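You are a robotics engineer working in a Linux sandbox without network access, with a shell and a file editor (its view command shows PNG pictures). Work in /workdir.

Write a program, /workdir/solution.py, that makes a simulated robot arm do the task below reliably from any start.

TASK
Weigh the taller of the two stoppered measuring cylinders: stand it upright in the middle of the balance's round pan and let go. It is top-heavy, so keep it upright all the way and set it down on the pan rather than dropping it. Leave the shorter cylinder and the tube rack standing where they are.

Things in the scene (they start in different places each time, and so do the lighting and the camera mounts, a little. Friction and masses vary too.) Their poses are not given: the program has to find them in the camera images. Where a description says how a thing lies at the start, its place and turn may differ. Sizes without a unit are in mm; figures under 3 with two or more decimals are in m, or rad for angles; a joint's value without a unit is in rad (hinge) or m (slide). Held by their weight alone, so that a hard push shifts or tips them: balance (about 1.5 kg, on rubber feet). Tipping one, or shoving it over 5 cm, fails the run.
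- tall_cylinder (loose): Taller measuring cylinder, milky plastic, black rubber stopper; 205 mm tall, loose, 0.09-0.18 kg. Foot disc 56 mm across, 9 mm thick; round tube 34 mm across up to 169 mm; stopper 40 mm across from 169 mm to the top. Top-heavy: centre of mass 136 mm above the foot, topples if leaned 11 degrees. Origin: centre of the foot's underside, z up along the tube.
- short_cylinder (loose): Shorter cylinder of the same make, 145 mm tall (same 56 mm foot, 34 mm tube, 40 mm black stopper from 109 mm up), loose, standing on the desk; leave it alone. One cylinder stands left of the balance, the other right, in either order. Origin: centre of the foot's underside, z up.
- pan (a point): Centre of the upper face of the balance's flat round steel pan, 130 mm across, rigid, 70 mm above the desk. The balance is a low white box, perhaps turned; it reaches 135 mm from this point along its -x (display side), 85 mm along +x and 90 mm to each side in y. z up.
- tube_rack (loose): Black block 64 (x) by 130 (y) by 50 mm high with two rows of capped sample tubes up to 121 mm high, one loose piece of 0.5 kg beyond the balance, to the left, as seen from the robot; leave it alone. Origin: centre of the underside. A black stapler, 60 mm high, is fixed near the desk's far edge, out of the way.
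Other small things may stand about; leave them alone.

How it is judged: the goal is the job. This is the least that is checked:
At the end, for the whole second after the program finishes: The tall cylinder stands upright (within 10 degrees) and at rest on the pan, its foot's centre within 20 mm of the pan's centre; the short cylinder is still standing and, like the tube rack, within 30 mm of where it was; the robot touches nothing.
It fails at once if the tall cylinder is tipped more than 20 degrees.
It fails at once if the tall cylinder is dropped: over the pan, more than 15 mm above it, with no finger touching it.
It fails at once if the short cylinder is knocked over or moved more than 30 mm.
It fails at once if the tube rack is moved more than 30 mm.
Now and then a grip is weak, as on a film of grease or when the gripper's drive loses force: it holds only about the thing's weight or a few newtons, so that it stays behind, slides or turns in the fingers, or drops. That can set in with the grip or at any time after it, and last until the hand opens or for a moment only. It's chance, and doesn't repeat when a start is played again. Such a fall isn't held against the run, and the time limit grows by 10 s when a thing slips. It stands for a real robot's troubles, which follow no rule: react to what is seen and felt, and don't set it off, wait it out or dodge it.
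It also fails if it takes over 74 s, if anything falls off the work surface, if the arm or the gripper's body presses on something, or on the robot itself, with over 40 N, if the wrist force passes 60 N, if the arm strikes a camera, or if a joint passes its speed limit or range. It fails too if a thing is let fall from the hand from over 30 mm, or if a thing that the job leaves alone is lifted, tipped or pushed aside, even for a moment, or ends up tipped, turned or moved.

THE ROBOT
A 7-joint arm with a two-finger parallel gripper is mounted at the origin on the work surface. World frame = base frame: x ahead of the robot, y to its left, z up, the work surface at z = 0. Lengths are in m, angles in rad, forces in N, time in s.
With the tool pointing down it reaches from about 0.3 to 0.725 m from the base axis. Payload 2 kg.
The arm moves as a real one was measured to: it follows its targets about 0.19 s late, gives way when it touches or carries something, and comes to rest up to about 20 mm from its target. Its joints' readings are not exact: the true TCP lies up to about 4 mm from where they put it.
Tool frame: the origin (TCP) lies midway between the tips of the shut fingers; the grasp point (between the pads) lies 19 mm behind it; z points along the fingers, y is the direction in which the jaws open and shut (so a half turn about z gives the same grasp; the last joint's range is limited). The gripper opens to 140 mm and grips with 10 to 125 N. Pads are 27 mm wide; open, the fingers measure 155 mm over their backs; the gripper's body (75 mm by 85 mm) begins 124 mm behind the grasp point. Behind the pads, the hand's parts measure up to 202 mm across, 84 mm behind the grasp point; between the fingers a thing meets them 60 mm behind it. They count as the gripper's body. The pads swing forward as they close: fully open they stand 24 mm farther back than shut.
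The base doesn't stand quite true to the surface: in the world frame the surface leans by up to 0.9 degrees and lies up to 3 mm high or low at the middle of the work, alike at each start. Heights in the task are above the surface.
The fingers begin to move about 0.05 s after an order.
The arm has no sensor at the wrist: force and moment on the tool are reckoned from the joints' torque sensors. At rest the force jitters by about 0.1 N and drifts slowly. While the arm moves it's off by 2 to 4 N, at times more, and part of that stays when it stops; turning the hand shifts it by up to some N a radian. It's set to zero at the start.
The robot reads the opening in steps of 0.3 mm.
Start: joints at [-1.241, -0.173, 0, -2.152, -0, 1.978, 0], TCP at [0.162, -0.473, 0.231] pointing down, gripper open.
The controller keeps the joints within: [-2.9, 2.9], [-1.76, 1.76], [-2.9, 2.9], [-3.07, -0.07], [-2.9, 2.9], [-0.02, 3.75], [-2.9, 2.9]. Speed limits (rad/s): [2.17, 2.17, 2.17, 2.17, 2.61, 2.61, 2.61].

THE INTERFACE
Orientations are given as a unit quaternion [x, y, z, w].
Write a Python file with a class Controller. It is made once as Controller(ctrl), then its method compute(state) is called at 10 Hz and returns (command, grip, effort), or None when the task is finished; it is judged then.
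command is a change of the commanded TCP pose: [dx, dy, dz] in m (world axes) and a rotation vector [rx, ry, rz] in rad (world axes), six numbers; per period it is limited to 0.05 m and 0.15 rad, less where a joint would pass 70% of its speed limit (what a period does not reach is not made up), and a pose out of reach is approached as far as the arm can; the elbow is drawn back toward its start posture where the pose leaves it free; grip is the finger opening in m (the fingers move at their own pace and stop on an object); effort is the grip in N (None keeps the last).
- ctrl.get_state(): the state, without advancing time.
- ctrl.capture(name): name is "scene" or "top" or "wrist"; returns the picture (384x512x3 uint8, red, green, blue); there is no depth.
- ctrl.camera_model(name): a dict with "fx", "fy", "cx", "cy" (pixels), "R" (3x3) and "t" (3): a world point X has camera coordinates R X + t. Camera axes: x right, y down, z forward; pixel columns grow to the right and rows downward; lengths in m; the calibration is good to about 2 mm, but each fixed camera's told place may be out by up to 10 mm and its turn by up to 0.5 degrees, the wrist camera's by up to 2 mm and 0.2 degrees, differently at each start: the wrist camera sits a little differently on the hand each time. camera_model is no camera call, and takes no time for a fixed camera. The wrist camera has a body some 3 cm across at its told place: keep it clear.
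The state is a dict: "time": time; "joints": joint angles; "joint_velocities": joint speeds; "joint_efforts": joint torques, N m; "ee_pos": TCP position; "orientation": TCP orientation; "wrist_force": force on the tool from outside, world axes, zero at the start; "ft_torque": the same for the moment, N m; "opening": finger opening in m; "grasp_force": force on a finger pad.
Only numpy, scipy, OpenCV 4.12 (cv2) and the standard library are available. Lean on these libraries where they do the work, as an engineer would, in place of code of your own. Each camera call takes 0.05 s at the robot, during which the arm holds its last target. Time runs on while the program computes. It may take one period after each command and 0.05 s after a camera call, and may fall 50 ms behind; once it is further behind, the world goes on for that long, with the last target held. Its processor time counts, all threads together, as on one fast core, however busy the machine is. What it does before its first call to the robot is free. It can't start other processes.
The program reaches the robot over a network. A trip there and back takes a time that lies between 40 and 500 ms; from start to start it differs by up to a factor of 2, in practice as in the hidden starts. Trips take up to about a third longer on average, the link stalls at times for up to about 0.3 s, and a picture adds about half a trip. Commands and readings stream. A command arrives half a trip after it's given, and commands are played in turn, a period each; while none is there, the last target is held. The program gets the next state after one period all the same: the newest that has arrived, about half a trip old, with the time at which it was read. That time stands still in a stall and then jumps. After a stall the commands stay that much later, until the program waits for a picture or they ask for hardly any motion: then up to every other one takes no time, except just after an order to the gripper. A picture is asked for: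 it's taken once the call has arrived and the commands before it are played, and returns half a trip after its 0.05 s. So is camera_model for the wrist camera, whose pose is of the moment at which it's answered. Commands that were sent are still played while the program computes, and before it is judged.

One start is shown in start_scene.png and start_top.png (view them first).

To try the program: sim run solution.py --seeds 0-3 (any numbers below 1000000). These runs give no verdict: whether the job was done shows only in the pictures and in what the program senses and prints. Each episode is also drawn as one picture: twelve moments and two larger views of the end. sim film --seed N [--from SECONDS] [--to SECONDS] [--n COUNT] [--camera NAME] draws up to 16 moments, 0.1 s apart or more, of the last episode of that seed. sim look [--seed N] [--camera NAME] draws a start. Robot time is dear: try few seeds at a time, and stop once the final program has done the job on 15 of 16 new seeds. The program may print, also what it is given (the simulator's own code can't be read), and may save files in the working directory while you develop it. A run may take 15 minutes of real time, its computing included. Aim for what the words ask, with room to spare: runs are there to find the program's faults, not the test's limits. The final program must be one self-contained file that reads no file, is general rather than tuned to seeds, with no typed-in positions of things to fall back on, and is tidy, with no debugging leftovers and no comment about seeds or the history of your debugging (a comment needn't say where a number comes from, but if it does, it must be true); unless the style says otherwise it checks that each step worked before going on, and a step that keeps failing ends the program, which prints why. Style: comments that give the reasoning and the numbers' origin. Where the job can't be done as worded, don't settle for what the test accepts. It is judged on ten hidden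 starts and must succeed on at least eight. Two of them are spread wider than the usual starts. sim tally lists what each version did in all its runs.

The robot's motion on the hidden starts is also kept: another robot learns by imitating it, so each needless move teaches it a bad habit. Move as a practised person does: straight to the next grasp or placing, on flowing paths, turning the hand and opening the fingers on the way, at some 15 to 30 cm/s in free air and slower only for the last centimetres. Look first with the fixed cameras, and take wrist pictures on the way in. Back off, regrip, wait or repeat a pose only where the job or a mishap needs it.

View /workdir/start_scene.png

View /workdir/start_top.png

```bash
cd /workdir; ls -la; sim --help; sim run --help; sim look --help; sim film --help; nproc; python3 -V; python3 -c "import cv2,scipy,matplotlib"
```

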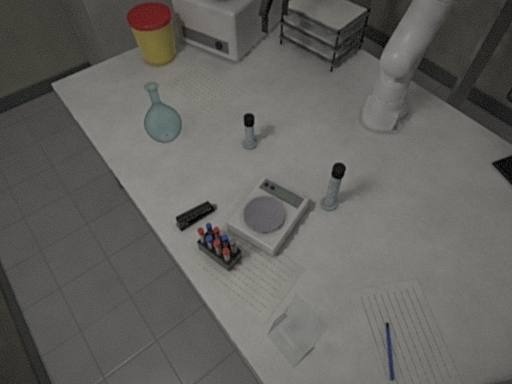

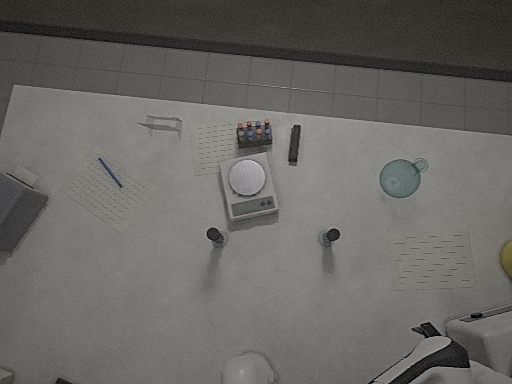

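```text
total 536
drwxr-xr-x  3 agent agent   4096 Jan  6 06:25 .
drwxr-xr-x 23 root  root    4096 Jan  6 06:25 ..
drwxr-xr-x  2 agent agent   4096 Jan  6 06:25 pics
-rw-r--r--  1 agent agent 259369 Jan  1  1970 start_scene.png
-rw-r--r--  1 agent agent 270632 Jan  1  1970 start_top.png
usage: sim [-h] {run,look,film,tally} ...

positional arguments:
  {run,look,film,tally}

options:
  -h, --help            show this help message and exit
usage: sim run [-h] [--seeds SEEDS] [--film] program

positional arguments:
  program

options:
  -h, --help     show this help message and exit
  --seeds SEEDS
  --film
usage: sim look [-h] [--seed SEED] [--camera CAMERA]

options:
  -h, --help       show this help message and exit
  --seed SEED
  --camera CAMERA
usage: sim film [-h] [--seed SEED] [--from START] [--to STOP] [--n N]
                [--camera CAMERA]

options:
  -h, --help       show this help message and exit
  --seed SEED
  --from START
  --to STOP
  --n N
  --camera CAMERA
4
Python 3.13.15
Traceback (most recent call last):
  File "<string>", line 1, in <module>
    import cv2,scipy,matplotlib
ModuleNotFoundError: No module named 'matplotlib'
```

```bash
cd /workdir; for s in 1 2 3; do sim look --seed $s; done; sim look --seed 1 --camera wrist; ls pics; sim tally
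```

```text
picture: /workdir/pics/look_1.png
picture: /workdir/pics/look_2.png
picture: /workdir/pics/look_3.png
picture: /workdir/pics/look_4.png
look_1.png
look_2.png
look_3.png
look_4.png
no runs yet
```

View /workdir/pics/look_1.png

View /workdir/pics/look_2.png

View /workdir/pics/look_3.png

View /workdir/pics/look_4.png

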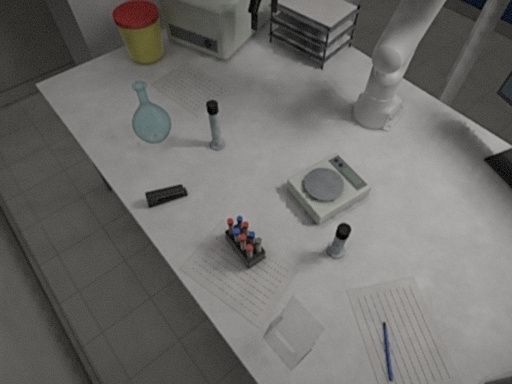

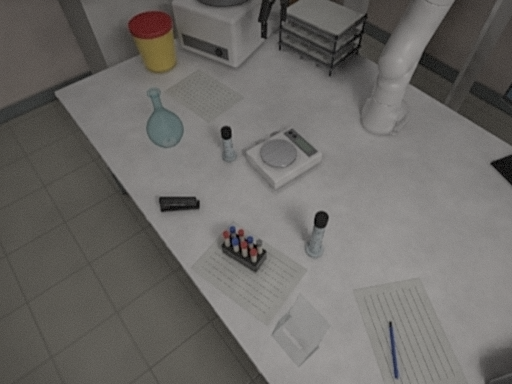

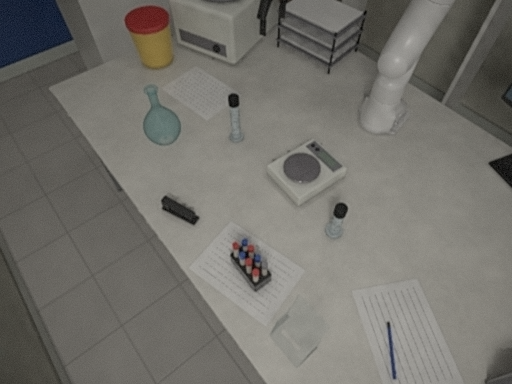

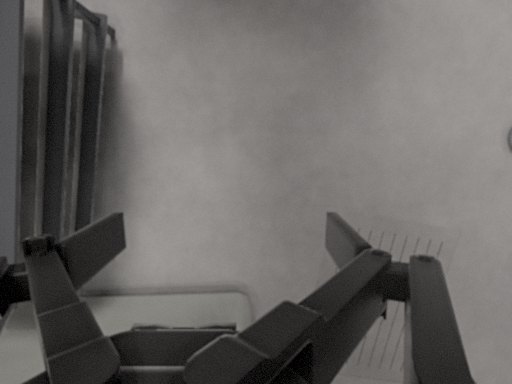

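```bash
cd /workdir; mkdir -p data; cat > probe.py <<'E'
import numpy as np, pickle, os, time
class Controller:
    def __init__(s, ctrl):
        s.c=ctrl
    def compute(s, st):
        d={'state':st}
        for n in ('scene','top','wrist'):
            d[n]=s.c.capture(n); d[n+'_m']=s.c.camera_model(n)
            print(n, s.c.get_state()['time'])
        k=len(os.listdir('/workdir/data'))
        pickle.dump(d,open('/workdir/data/p%d_%d.pkl'%(time.time()*1000,os.getpid()),'wb'))
        np.set_printoptions(precision=4,suppress=True)
        print(st)
        for n in ('scene','top','wrist'):
            m=d[n+'_m']; print(n,m, -np.array(m['R']).T@np.array(m['t']))
        return None
E
time sim run probe.py --seeds 0-3; ls data
```

```text
seed 0: ran (2.68 s)
  peaks (forces smoothed over 0.04 s; joint_speed as a share of its limit): {'wrist_N': 0.06, 'joint_speed': 0.0}
  printed:
    scene 0.2667
    top 0.6583
    wrist 1.2667
    {'time': 0.0, 'joints': array([-1.241 , -0.1692,  0.    , -2.1529, -0.    ,  1.9784,  0.    ]), 'joint_velocities': array([-0.0027, -0.0013, -0.0016, -0.0001,  0.0012,  0.0039,  0.0006]), 'joint_efforts': array([  0.2114, -26.0758,   0.1037,  24.499 ,   0.6649,   2.7441,
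            -0.0008]), 'ee_pos': array([ 0.1616, -0.4722,  0.2286]), 'orientation': array([ 0.8136, -0.5814, -0.0021, -0.0015]), 'wrist_force': array([0., 0., 0.]), 'ft_torque': array([-0.0021, -0.0014, -0.0032]), 'grasp_force': 0.0, 'opening': 0.139908}
    scene {'fx': 364.6198588828315, 'fy': 364.6198588828315, 'cx': 258.38839698147837, 'cy': 192.89295022118048, 'R': array([[-0.7864,  0.6173,  0.022 ],
           [ 0.5025,  0.6601, -0.5583],
           [-0.3592, -0.428 , -0.8293]]), 't': array([ 0.4586, -0.2798,  1.4935])} [1.0378 0.5408 1.0723]
    top {'fx': 372.2546813039244, 'fy': 372.2546813039244, 'cx': 259.99763696890295, 'cy': 194.52244810360537, 'R': array([[-0.0263, -0.9996, -0.0071],
           [-0.9797,  0.0272, -0.1986],
           [ 0.1987,  0.0018, -0.9801]]), 't': array([0.0191, 0.623 , 1.2254])} [ 0.3674 -0.      1.3248]
    wrist {'fx': 297.30938597818954, 'fy': 297.30938597818954, 'cx': 255.02333155272962, 'cy': 192.97561924307098, 'R': array([[ 0.9462,  0.3235,  0.0005],
           [ 0.3174, -0.9287,  0.192 ],
           [ 0.0626, -0.1815, -0.9814]]), 't': array([-0.0208, -0.5128,  0.3608])} [ 0.1598 -0.404   0.4525]
seed 1: ran (2.71 s)
  peaks (forces smoothed over 0.04 s; joint_speed as a share of its limit): {'wrist_N': 0.06, 'joint_speed': 0.0}
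  printed:
    scene 0.275
    top 0.6583
    wrist 1.2833
    {'time': 0.0, 'joints': array([-1.241 , -0.1692,  0.    , -2.1529,  0.    ,  1.9785, -0.    ]), 'joint_velocities': array([-0.0023, -0.0002,  0.0036,  0.0023,  0.0016,  0.0018,  0.0014]), 'joint_efforts': array([  0.2123, -26.0692,   0.1069,  24.5069,   0.6708,   2.7466,
            -0.0009]), 'ee_pos': array([ 0.1616, -0.4722,  0.2286]), 'orientation': array([ 0.8136, -0.5814, -0.0021, -0.0015]), 'wrist_force': array([0., 0., 0.]), 'ft_torque': array([ 0.0032, -0.0073,  0.0022]), 'grasp_force': 0.0, 'opening': 0.139908}
    scene {'fx': 364.6198588828315, 'fy': 364.6198588828315, 'cx': 258.38839698147837, 'cy': 192.89295022118048, 'R': array([[-0.7678,  0.6405,  0.0168],
           [ 0.5251,  0.6441, -0.5563],
           [-0.3671, -0.4183, -0.8308]]), 't': array([ 0.4491, -0.3095,  1.456 ])} [1.0418 0.5208 1.0299]
    top {'fx': 372.2546813039244, 'fy': 372.2546813039244, 'cx': 259.99763696890295, 'cy': 194.52244810360537, 'R': array([[-0.0378, -0.9991, -0.0167],
           [-0.9778,  0.0404, -0.2054],
           [ 0.2059,  0.0086, -0.9785]]), 't': array([0.0474, 0.6129, 1.243 ])} [0.3451 0.012  1.343 ]
    wrist {'fx': 297.30938597818954, 'fy': 297.30938597818954, 'cx': 255.02333155272962, 'cy': 192.97561924307098, 'R': array([[ 0.9462,  0.3235,  0.0006],
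           [ 0.3174, -0.9287,  0.192 ],
           [ 0.0626, -0.1815, -0.9814]]), 't': array([-0.0208, -0.5128,  0.3608])} [ 0.1598 -0.404   0.4525]
seed 2: ran (2.93 s)
  peaks (forces smoothed over 0.04 s; joint_speed as a share of its limit): {'wrist_N': 0.06, 'joint_speed': 0.0}
  printed:
    scene 0.3
    top 0.7583
    wrist 1.5
    {'time': 0.0, 'joints': array([-1.241 , -0.1692,  0.    , -2.1529, -0.    ,  1.9785,  0.    ]), 'joint_velocities': array([ 0.0018,  0.0009,  0.0023, -0.0021,  0.0012,  0.0004,  0.0005]), 'joint_efforts': array([  0.2113, -26.0753,   0.0969,  24.4989,   0.6667,   2.7445,
            -0.008 ]), 'ee_pos': array([ 0.1616, -0.4722,  0.2286]), 'orientation': array([ 0.8136, -0.5814, -0.0021, -0.0015]), 'wrist_force': array([0., 0., 0.]), 'ft_torque': array([ 0.0008,  0.0042, -0.0023]), 'grasp_force': 0.0, 'opening': 0.139908}
    scene {'fx': 364.6198588828315, 'fy': 364.6198588828315, 'cx': 258.38839698147837, 'cy': 192.89295022118048, 'R': array([[-0.7776,  0.6287, -0.0004],
           [ 0.517 ,  0.6391, -0.5695],
           [-0.3578, -0.443 , -0.822 ]]), 't': array([ 0.4753, -0.2973,  1.4878])} [1.0556 0.5503 1.0539]
    top {'fx': 372.2546813039244, 'fy': 372.2546813039244, 'cx': 259.99763696890295, 'cy': 194.52244810360537, 'R': array([[-0.0917, -0.9958, -0.0025],
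           [-0.9747,  0.0903, -0.2046],
           [ 0.2039, -0.0163, -0.9788]]), 't': array([0.0633, 0.6254, 1.251 ])} [0.3602 0.027  1.3527]
    wrist {'fx': 297.30938597818954, 'fy': 297.30938597818954, 'cx': 255.02333155272962, 'cy': 192.97561924307098, 'R': array([[ 0.9462,  0.3235,  0.0006],
           [ 0.3174, -0.9287,  0.192 ],
           [ 0.0626, -0.1815, -0.9814]]), 't': array([-0.0208, -0.5128,  0.3608])} [ 0.1598 -0.404   0.4525]
seed 3: ran (2.72 s)
  peaks (forces smoothed over 0.04 s; joint_speed as a share of its limit): {'wrist_N': 0.06, 'joint_speed': 0.0}
  printed:
    scene 0.2833
    top 0.6833
    wrist 1.3
    {'time': 0.0, 'joints': array([-1.241 , -0.1692, -0.    , -2.1529,  0.    ,  1.9785,  0.    ]), 'joint_velocities': array([ 0.0003,  0.0014,  0.0001, -0.0014, -0.0001, -0.0019,  0.0002]), 'joint_efforts': array([  0.218 , -26.0724,   0.1004,  24.4929,   0.6665,   2.7484,
             0.0005]), 'ee_pos': array([ 0.1616, -0.4722,  0.2286]), 'orientation': array([ 0.8136, -0.5814, -0.0021, -0.0015]), 'wrist_force': array([0., 0., 0.]), 'ft_torque': array([-0.0021, -0.0029, -0.0045]), 'grasp_force': 0.0, 'opening': 0.139908}
    scene {'fx': 364.6198588828315, 'fy': 364.6198588828315, 'cx': 258.38839698147837, 'cy': 192.89295022118048, 'R': array([[-0.7783,  0.6279,  0.0048],
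           [ 0.5159,  0.6438, -0.5651],
           [-0.3579, -0.4374, -0.825 ]]), 't': array([ 0.4805, -0.2933,  1.483 ])} [1.0562 0.5357 1.0554]
    top {'fx': 372.2546813039244, 'fy': 372.2546813039244, 'cx': 259.99763696890295, 'cy': 194.52244810360537, 'R': array([[ 0.0231, -0.9997, -0.0074],
           [-0.9843, -0.0215, -0.1754],
           [ 0.1752,  0.0114, -0.9845]]), 't': array([0.0118, 0.6044, 1.2661])} [0.3728 0.0104 1.3525]
    wrist {'fx': 297.30938597818954, 'fy': 297.30938597818954, 'cx': 255.02333155272962, 'cy': 192.97561924307098, 'R': array([[ 0.9462,  0.3235,  0.0006],
           [ 0.3174, -0.9287,  0.192 ],
           [ 0.0626, -0.1815, -0.9814]]), 't': array([-0.0208, -0.5128,  0.3608])} [ 0.1598 -0.404   0.4525]
4 run
p1799216792753_1124.pkl
p1799216792791_1128.pkl
p1799216792871_1125.pkl
p1799216793251_1127.pkl

real	0m3.899s
user	0m0.025s
sys	0m0.004s
```

```bash
cd /workdir; sed -i "s/for n in ('scene','top','wrist'):/for n in ('scene','top'):/; /print(st)/d; /m=d\[n/s/;.*//" probe.py; sim run probe.py --seeds 4-15 | grep -v peaks | tr '\n' ' '; cat > mont.py <<'E'
import pickle,glob,cv2,numpy as np
D=[pickle.load(open(f,'rb')) for f in sorted(glob.glob('data/p*'))]
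for n in ('scene','top'):
    ims=[d[n][40:320,100:420] if n=='scene' else d[n][70:350,90:410] for d in D]
    M=np.vstack([np.hstack(ims[i:i+4]) for i in range(0,16,4)])
    cv2.imwrite('pics/m_%s.png'%n,cv2.resize(M[...,::-1],None,fx=1.4,fy=1.4,interpolation=cv2.INTER_CUBIC))
E
python3 mont.py
```

View /workdir/pics/m_scene.png

View /workdir/pics/m_top.png

```text
seed 4: ran (2.63 s)   printed:     scene 0.4333     top 1.1167 seed 5: ran (2.25 s)   printed:     scene 0.3333     top 0.8 seed 6: ran (2.18 s)   printed:     scene 0.3083     top 0.75 seed 7: ran (2.27 s)   printed:     scene 0.3417     top 0.825 seed 8: ran (2.71 s)   printed:     scene 0.4583     top 1.2083 seed 9: ran (2.4 s)   printed:     scene 0.3833     top 0.9167 seed 10: ran (2.23 s)   printed:     scene 0.325     top 0.7917 seed 11: ran (2.54 s)   printed:     scene 0.4333     top 1.0583 seed 12: ran (2.18 s)   printed:     scene 0.275     top 0.7583 seed 13: ran (2.36 s)   printed:     scene 0.3667     top 0.9 seed 14: ran (2.18 s)   printed:     scene 0.3     top 0.7583 seed 15: ran (2.33 s)   printed:     scene 0.3667     top 0.875 12 run
```

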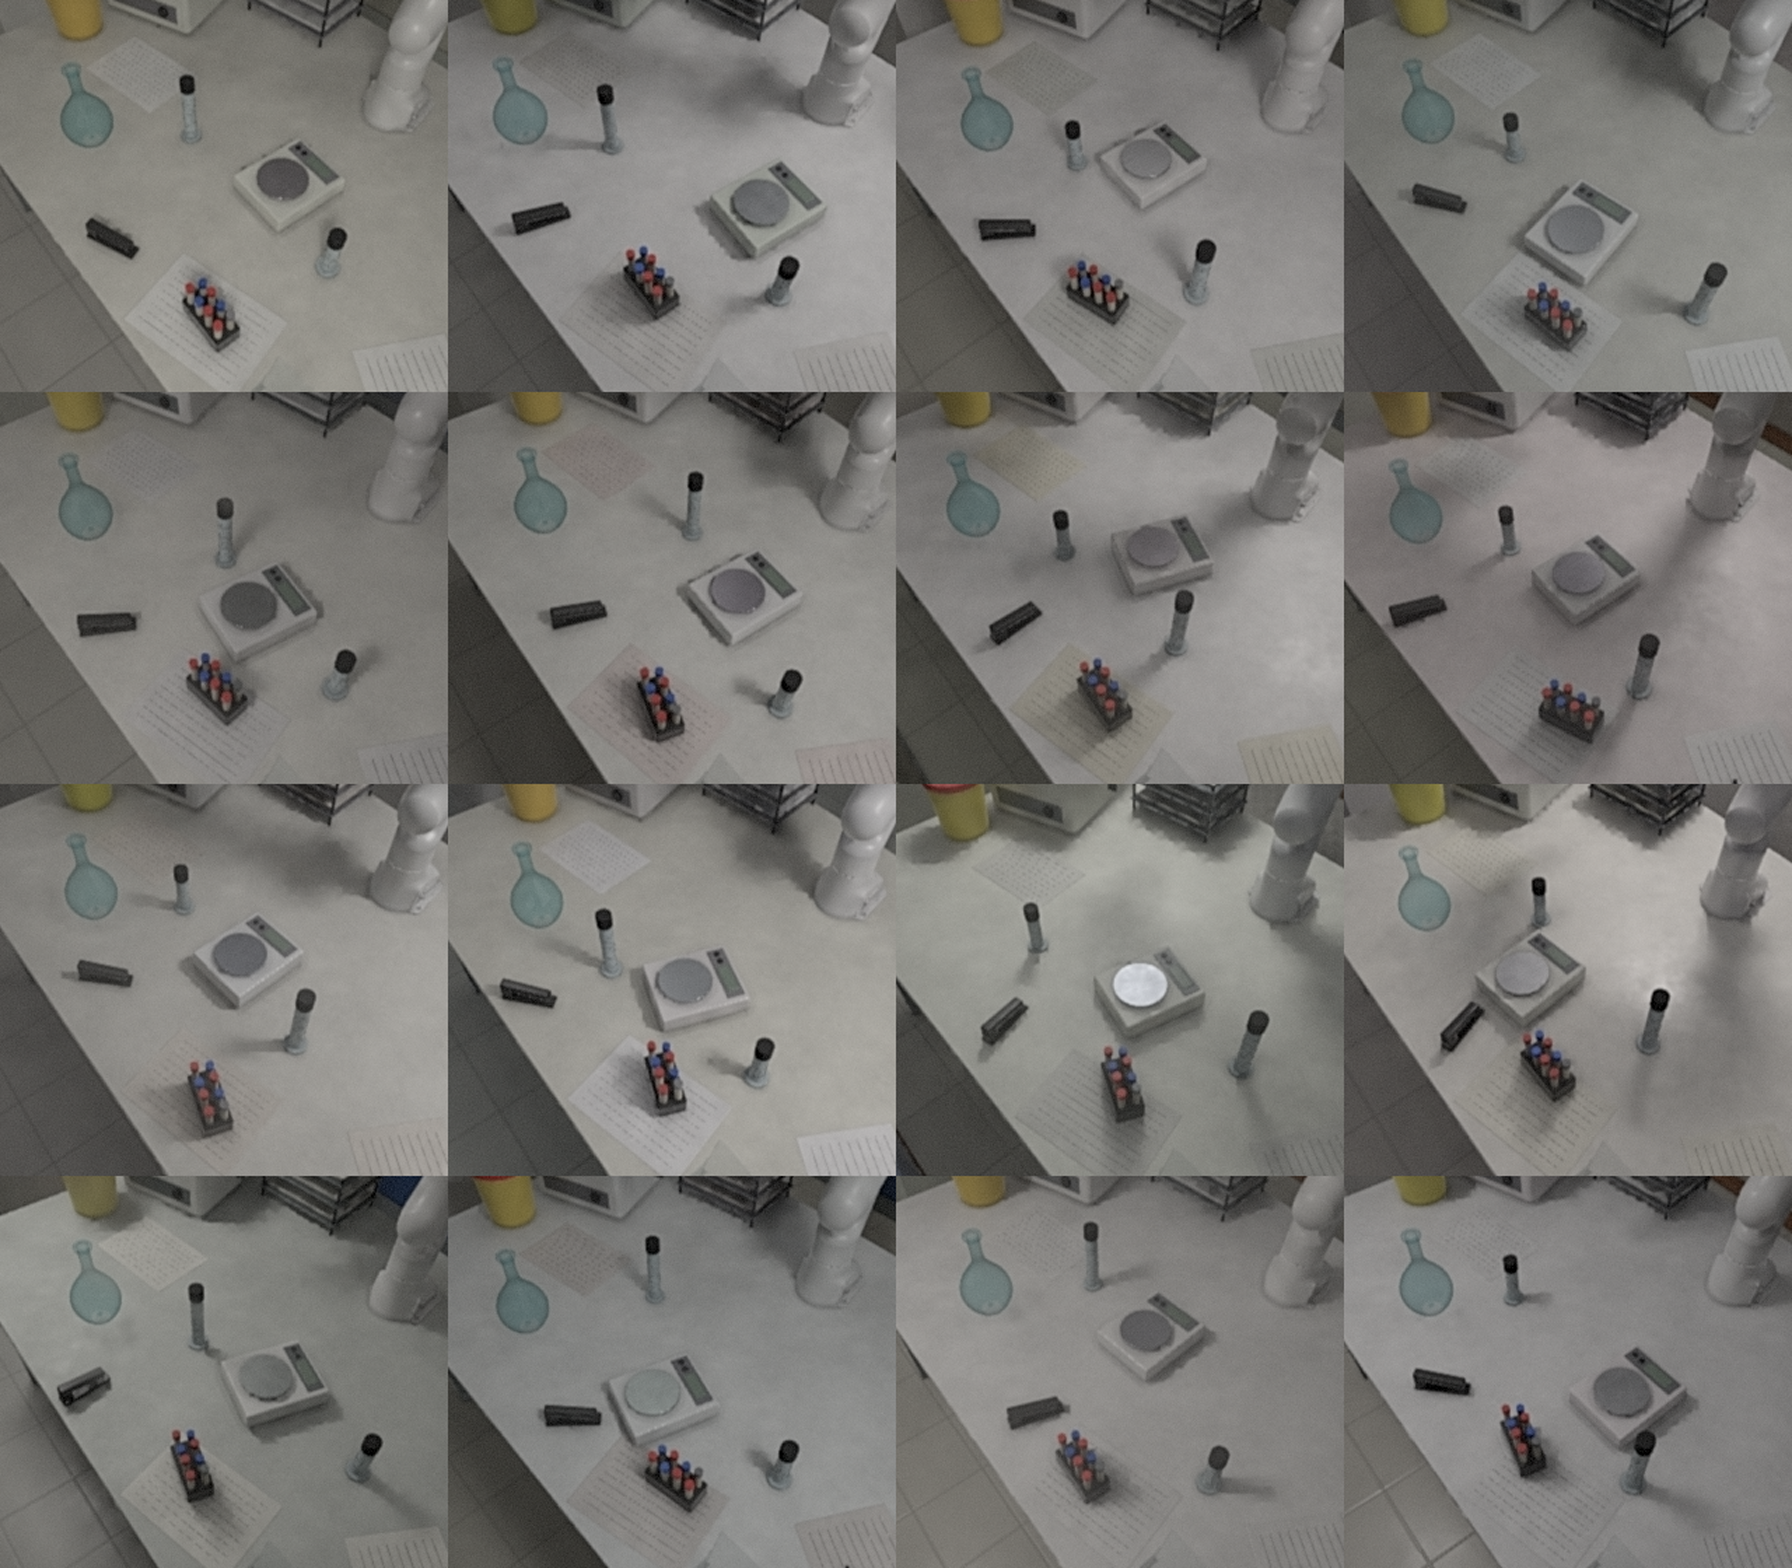

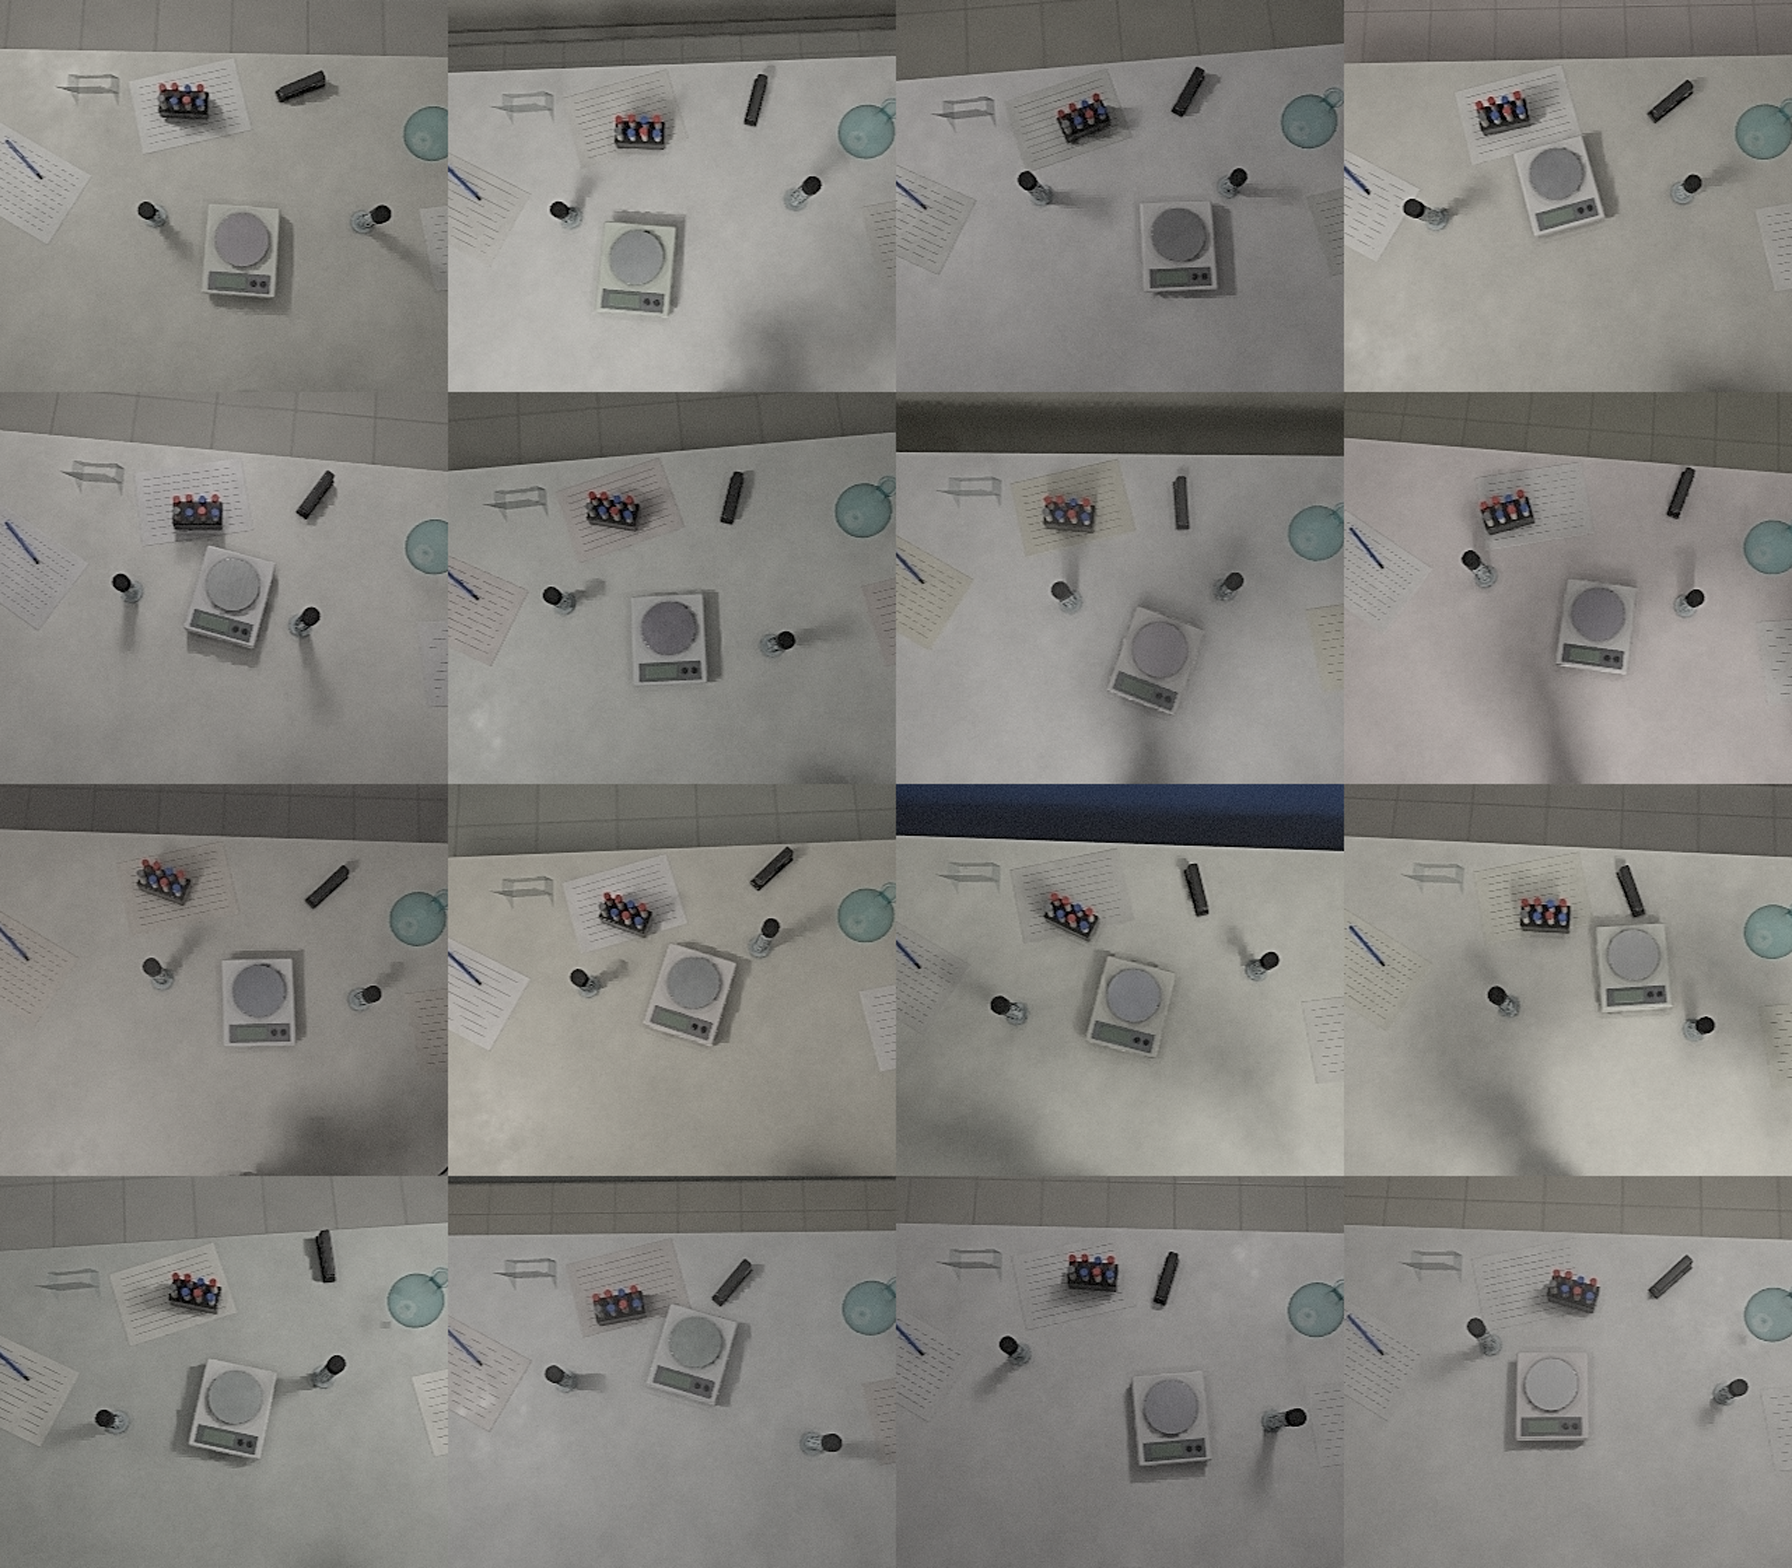

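```bash
cd /workdir; cat > vis.py <<'E'
import cv2, numpy as np
from scipy import ndimage
STOPPER_R=0.020; STOPPER_H=0.036; TALL_H=0.205; SHORT_H=0.145; PAN_R=0.065; PAN_Z=0.070
class View:
    def __init__(s,image,model):
        s.image=image
        s.K=np.array([[model['fx'],0,model['cx']],[0,model['fy'],model['cy']],[0,0,1.]])
        s.R=np.array(model['R']); s.t=np.array(model['t']); s.eye=-s.R.T@s.t
        s.log=np.log(cv2.GaussianBlur(image.astype(np.float32).mean(2),(0,0),0.8)+10)
    def project(s,X):
        p=(X@s.R.T+s.t)@s.K.T
        return p[...,:2]/p[...,2:]
    def sample(s,X):
        p=s.project(X)
        return ndimage.map_coordinates(s.log,[p[...,1],p[...,0]],order=1,mode='nearest')
    def slide(s,X,z):
        return s.eye+(X-s.eye)*(z-s.eye[2])/(X[2]-s.eye[2])
    def ray(s,px):
        d=s.R.T@np.linalg.solve(s.K,[px[0],px[1],1.]); return d/np.linalg.norm(d)

def peaks(score,size,n):
    r,c=np.nonzero(score==ndimage.maximum_filter(score,size))
    o=np.argsort(-score[r,c])[:n]
    return r[o],c[o]

def dark_spots(v,z=0.16,n=10):
    # virtual camera
    xs=np.arange(0.15,0.9,0.004); ys=np.arange(-0.6,0.6,0.004)
    G=np.stack([*np.meshgrid(xs,ys,indexing='ij'),np.full((len(xs),len(ys)),z)],-1).reshape(-1,3)
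    p=v.project(G).astype(np.float32).reshape(len(xs),len(ys),2)
    r=(v.K[0,0]*0.021/(G@v.R[2]+v.t[2])).astype(np.float32).reshape(len(xs),len(ys))
    def ring(k,m):
        return np.array([cv2.remap(v.log,p[...,0]+k*r*np.float32(np.cos(a)),p[...,1]+k*r*np.float32(np.sin(a)),cv2.INTER_LINEAR,borderMode=cv2.BORDER_REPLICATE) for a in np.arange(m)*2*np.pi/m])
    ins=ring(0.55,8); ins=ins.mean(0)+ins.std(0)
    out=ring(1.5,16)
    sc=np.tanh((out-ins)/0.35).mean(0)
    sc=cv2.GaussianBlur(sc,(0,0),0.8)
    i,j=peaks(sc,9,n)
    return [(sc[a,b],np.array([xs[a],ys[b],z])) for a,b in zip(i,j)]

def meet(v1,X1,v2,X2):
    d1=X1-v1.eye; d2=X2-v2.eye
    (a,b),*_=np.linalg.lstsq(np.c_[d1,-d2],v2.eye-v1.eye,rcond=None)
    A=v1.eye+a*d1; B=v2.eye+b*d2
    return (A+B)/2,np.linalg.norm(A-B)

def rings(v,n=5):
    st=0.003
    xs=np.arange(0.15,0.9,st); ys=np.arange(-0.55,0.55,st)
    G=np.stack([*np.meshgrid(xs,ys,indexing='ij'),np.full((len(xs),len(ys)),PAN_Z)],-1)
    im=v.sample(G)
    gx=cv2.Sobel(im,cv2.CV_32F,0,1)/8; gy=cv2.Sobel(im,cv2.CV_32F,1,0)/8
    m=gx**2+gy**2+0.015**2
    c2=(gx**2-gy**2)/m; s2=2*gx*gy/m
    k=np.arange(-26,27)*st; kx,ky=np.meshgrid(k,k,indexing='ij'); 
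    w=np.exp(-0.5*((np.hypot(kx,ky)-PAN_R)/0.003)**2); w/=w.sum(); a=2*np.arctan2(ky,kx)
    sc=cv2.filter2D(c2,-1,w*np.cos(a))+cv2.filter2D(s2,-1,w*np.sin(a))
    i,j=peaks(sc,15,n)
    return [(sc[a,b],G[a,b]) for a,b in zip(i,j)]
if __name__=='__main__':
    import pickle,glob,time
    np.set_printoptions(precision=3,suppress=True)
    for f in sorted(glob.glob('data/p*')):
        d=pickle.load(open(f,'rb')); t=time.time()
        T=View(d['top'],d['top_m']); S=View(d['scene'],d['scene_m'])
        a=dark_spots(T); b=dark_spots(S)
        P=[]
        for s1,X1 in a:
            for s2,X2 in b:
                X,g=meet(T,X1,S,X2)
                if g<0.04 and 0.07<X[2]<0.25: P.append((s1+s2,s1,s2,g,*X))
        P.sort(reverse=True); 
        r1=rings(T); r2=rings(S)
        print(f[-9:],round(time.time()-t,3)); print(np.array(P[:4]))
        print('  ',[(round(float(s),2),X[:2]) for s,X in r1[:2]],[(round(float(s),2),X[:2]) for s,X in r2[:2]])
E
python3 vis.py
```

```text
_1124.pkl 0.071
[[ 1.98   0.989  0.99   0.007  0.497 -0.296  0.181]
 [ 1.962  0.974  0.989  0.006  0.5    0.242  0.121]]
   [(0.74, array([0.441, 0.017])), (0.73, array([ 0.72 , -0.457]))] [(0.91, array([0.447, 0.023])), (0.48, array([ 0.729, -0.421]))]
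_1128.pkl 0.063
[[ 1.978  0.994  0.984  0.014  0.561 -0.267  0.171]
 [ 1.952  0.977  0.975  0.017  0.532  0.318  0.123]]
   [(0.73, array([ 0.708, -0.43 ])), (0.67, array([0.411, 0.155]))] [(0.75, array([0.429, 0.14 ])), (0.48, array([ 0.729, -0.421]))]
_1125.pkl 0.059
[[ 1.975  0.983  0.992  0.016  0.58  -0.235  0.117]
 [ 1.975  0.985  0.989  0.015  0.607  0.256  0.191]
 [ 1.492  0.503  0.989  0.026  0.574  0.229  0.122]
 [ 1.269  0.985  0.284  0.008  0.632  0.263  0.107]]
   [(0.75, array([ 0.471, -0.085])), (0.72, array([ 0.729, -0.451]))] [(0.67, array([ 0.465, -0.07 ])), (0.51, array([ 0.726, -0.4  ]))]
_1127.pkl 0.061
[[ 1.957  0.988  0.969  0.012  0.577 -0.247  0.144]
 [ 1.924  0.981  0.943  0.01   0.529  0.373  0.206]
 [ 1.466  0.981  0.485  0.031  0.555  0.39   0.103]
 [ 1.249  0.63   0.619  0.009  0.534 -0.001  0.077]]
   [(0.76, array([0.624, 0.071])), (0.7, array([ 0.717, -0.457]))] [(0.74, array([0.609, 0.068])), (0.46, array([0.783, 0.209]))]
_1709.pkl 0.059
[[ 1.962  0.985  0.978  0.01   0.535  0.298  0.136]
 [ 1.905  0.981  0.924  0.012  0.49  -0.14   0.187]
 [ 1.328  0.35   0.978  0.016  0.505  0.281  0.077]
 [ 0.731  0.387  0.344  0.008  0.665  0.096  0.247]]
   [(0.74, array([ 0.72 , -0.451])), (0.66, array([0.576, 0.038]))] [(0.92, array([0.564, 0.047])), (0.51, array([ 0.714, -0.418]))]
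_1707.pkl 0.064
[[ 1.982  0.991  0.991  0.011  0.404 -0.195  0.189]
 [ 1.966  0.985  0.981  0.004  0.56   0.322  0.128]]
   [(0.76, array([ 0.714, -0.448])), (0.74, array([0.465, 0.062]))] [(0.78, array([0.468, 0.059])), (0.48, array([ 0.729, -0.43 ]))]
_1708.pkl 0.059
[[ 1.919  0.942  0.977  0.005  0.584 -0.24   0.109]
 [ 1.877  0.939  0.938  0.004  0.549  0.164  0.175]
 [ 1.342  0.72   0.622  0.036  0.688 -0.094  0.207]
 [ 0.956  0.312  0.644  0.037  0.344 -0.026  0.108]]
   [(0.64, array([ 0.72 , -0.454])), (0.56, array([ 0.423, -0.058]))] [(0.64, array([ 0.429, -0.061])), (0.5, array([ 0.735, -0.421]))]
_1704.pkl 0.06
[[ 1.939  0.992  0.947  0.002  0.587  0.273  0.191]
 [ 1.935  0.989  0.946  0.008  0.55  -0.25   0.127]
 [ 1.457  0.992  0.465  0.006  0.612  0.297  0.08 ]]
   [(0.73, array([ 0.501, -0.025])), (0.69, array([ 0.705, -0.445]))] [(0.64, array([ 0.498, -0.031])), (0.45, array([0.756, 0.239]))]
_2095.pkl 0.06
[[ 1.935  0.976  0.959  0.006  0.512 -0.316  0.119]
 [ 1.883  0.946  0.937  0.004  0.554  0.198  0.179]]
   [(0.75, array([ 0.516, -0.049])), (0.72, array([ 0.708, -0.442]))] [(0.84, array([ 0.531, -0.04 ])), (0.47, array([ 0.726, -0.412]))]
_2092.pkl 0.064
[[ 1.972  0.985  0.987  0.016  0.665 -0.182  0.186]
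 [ 1.919  0.948  0.972  0.011  0.579  0.269  0.139]
 [ 1.161  0.566  0.596  0.037  0.494  0.062  0.16 ]]
   [(0.71, array([ 0.729, -0.448])), (0.7, array([ 0.57 , -0.001]))] [(0.76, array([0.561, 0.005])), (0.47, array([ 0.723, -0.409]))]
_2089.pkl 0.063
[[ 1.936  0.988  0.948  0.003  0.489  0.29   0.178]
 [ 1.912  0.975  0.937  0.005  0.616 -0.33   0.118]
 [ 1.301  0.722  0.58   0.038  0.823 -0.13   0.097]
 [ 1.245  0.308  0.937  0.038  0.613 -0.301  0.132]]
   [(0.64, array([ 0.531, -0.01 ])), (0.3, array([0.609, 0.161]))] [(0.95, array([ 0.537, -0.004])), (0.29, array([0.654, 0.2  ]))]
_2098.pkl 0.062
[[ 1.978  0.992  0.986  0.011  0.494  0.207  0.186]
 [ 1.968  0.985  0.983  0.008  0.46  -0.274  0.127]
 [ 1.33   0.726  0.604  0.023  0.813 -0.063  0.109]
 [ 1.243  0.657  0.586  0.022  0.529 -0.163  0.134]]
   [(0.71, array([ 0.711, -0.46 ])), (0.63, array([ 0.624, -0.106]))] [(0.61, array([ 0.636, -0.109])), (0.46, array([ 0.72 , -0.433]))]
_2473.pkl 0.063
[[ 1.977  0.989  0.988  0.006  0.471  0.326  0.125]
 [ 1.953  0.981  0.972  0.006  0.549 -0.206  0.182]
 [ 1.016  0.45   0.567  0.015  0.464  0.136  0.139]]
   [(0.71, array([ 0.717, -0.442])), (0.7, array([0.504, 0.023]))] [(0.7, array([0.507, 0.02 ])), (0.48, array([ 0.726, -0.421]))]
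_2476.pkl 0.062
[[ 1.965  0.972  0.993  0.006  0.388 -0.292  0.196]
 [ 1.914  0.928  0.985  0.003  0.552  0.33   0.14 ]
 [ 1.327  0.928  0.399  0.025  0.569  0.335  0.078]
 [ 1.227  0.573  0.653  0.005  0.556  0.078  0.076]]
   [(0.71, array([ 0.729, -0.445])), (0.66, array([0.642, 0.002]))] [(0.59, array([ 0.627, -0.007])), (0.52, array([ 0.72 , -0.421]))]
_2479.pkl 0.064
[[ 1.929  0.98   0.949  0.     0.438 -0.353  0.171]
 [ 1.917  0.979  0.939  0.003  0.594  0.308  0.121]]
   [(0.72, array([ 0.711, -0.448])), (0.68, array([ 0.468, -0.082]))] [(0.81, array([ 0.471, -0.07 ])), (0.48, array([ 0.729, -0.406]))]
_2482.pkl 0.065
[[ 1.929  0.963  0.966  0.001  0.628  0.273  0.189]
 [ 1.907  0.924  0.983  0.01   0.516 -0.34   0.117]
 [ 1.517  0.963  0.555  0.005  0.651  0.3    0.08 ]]
   [(0.72, array([ 0.711, -0.451])), (0.68, array([0.522, 0.104]))] [(0.77, array([0.522, 0.113])), (0.5, array([ 0.72 , -0.412]))]
```

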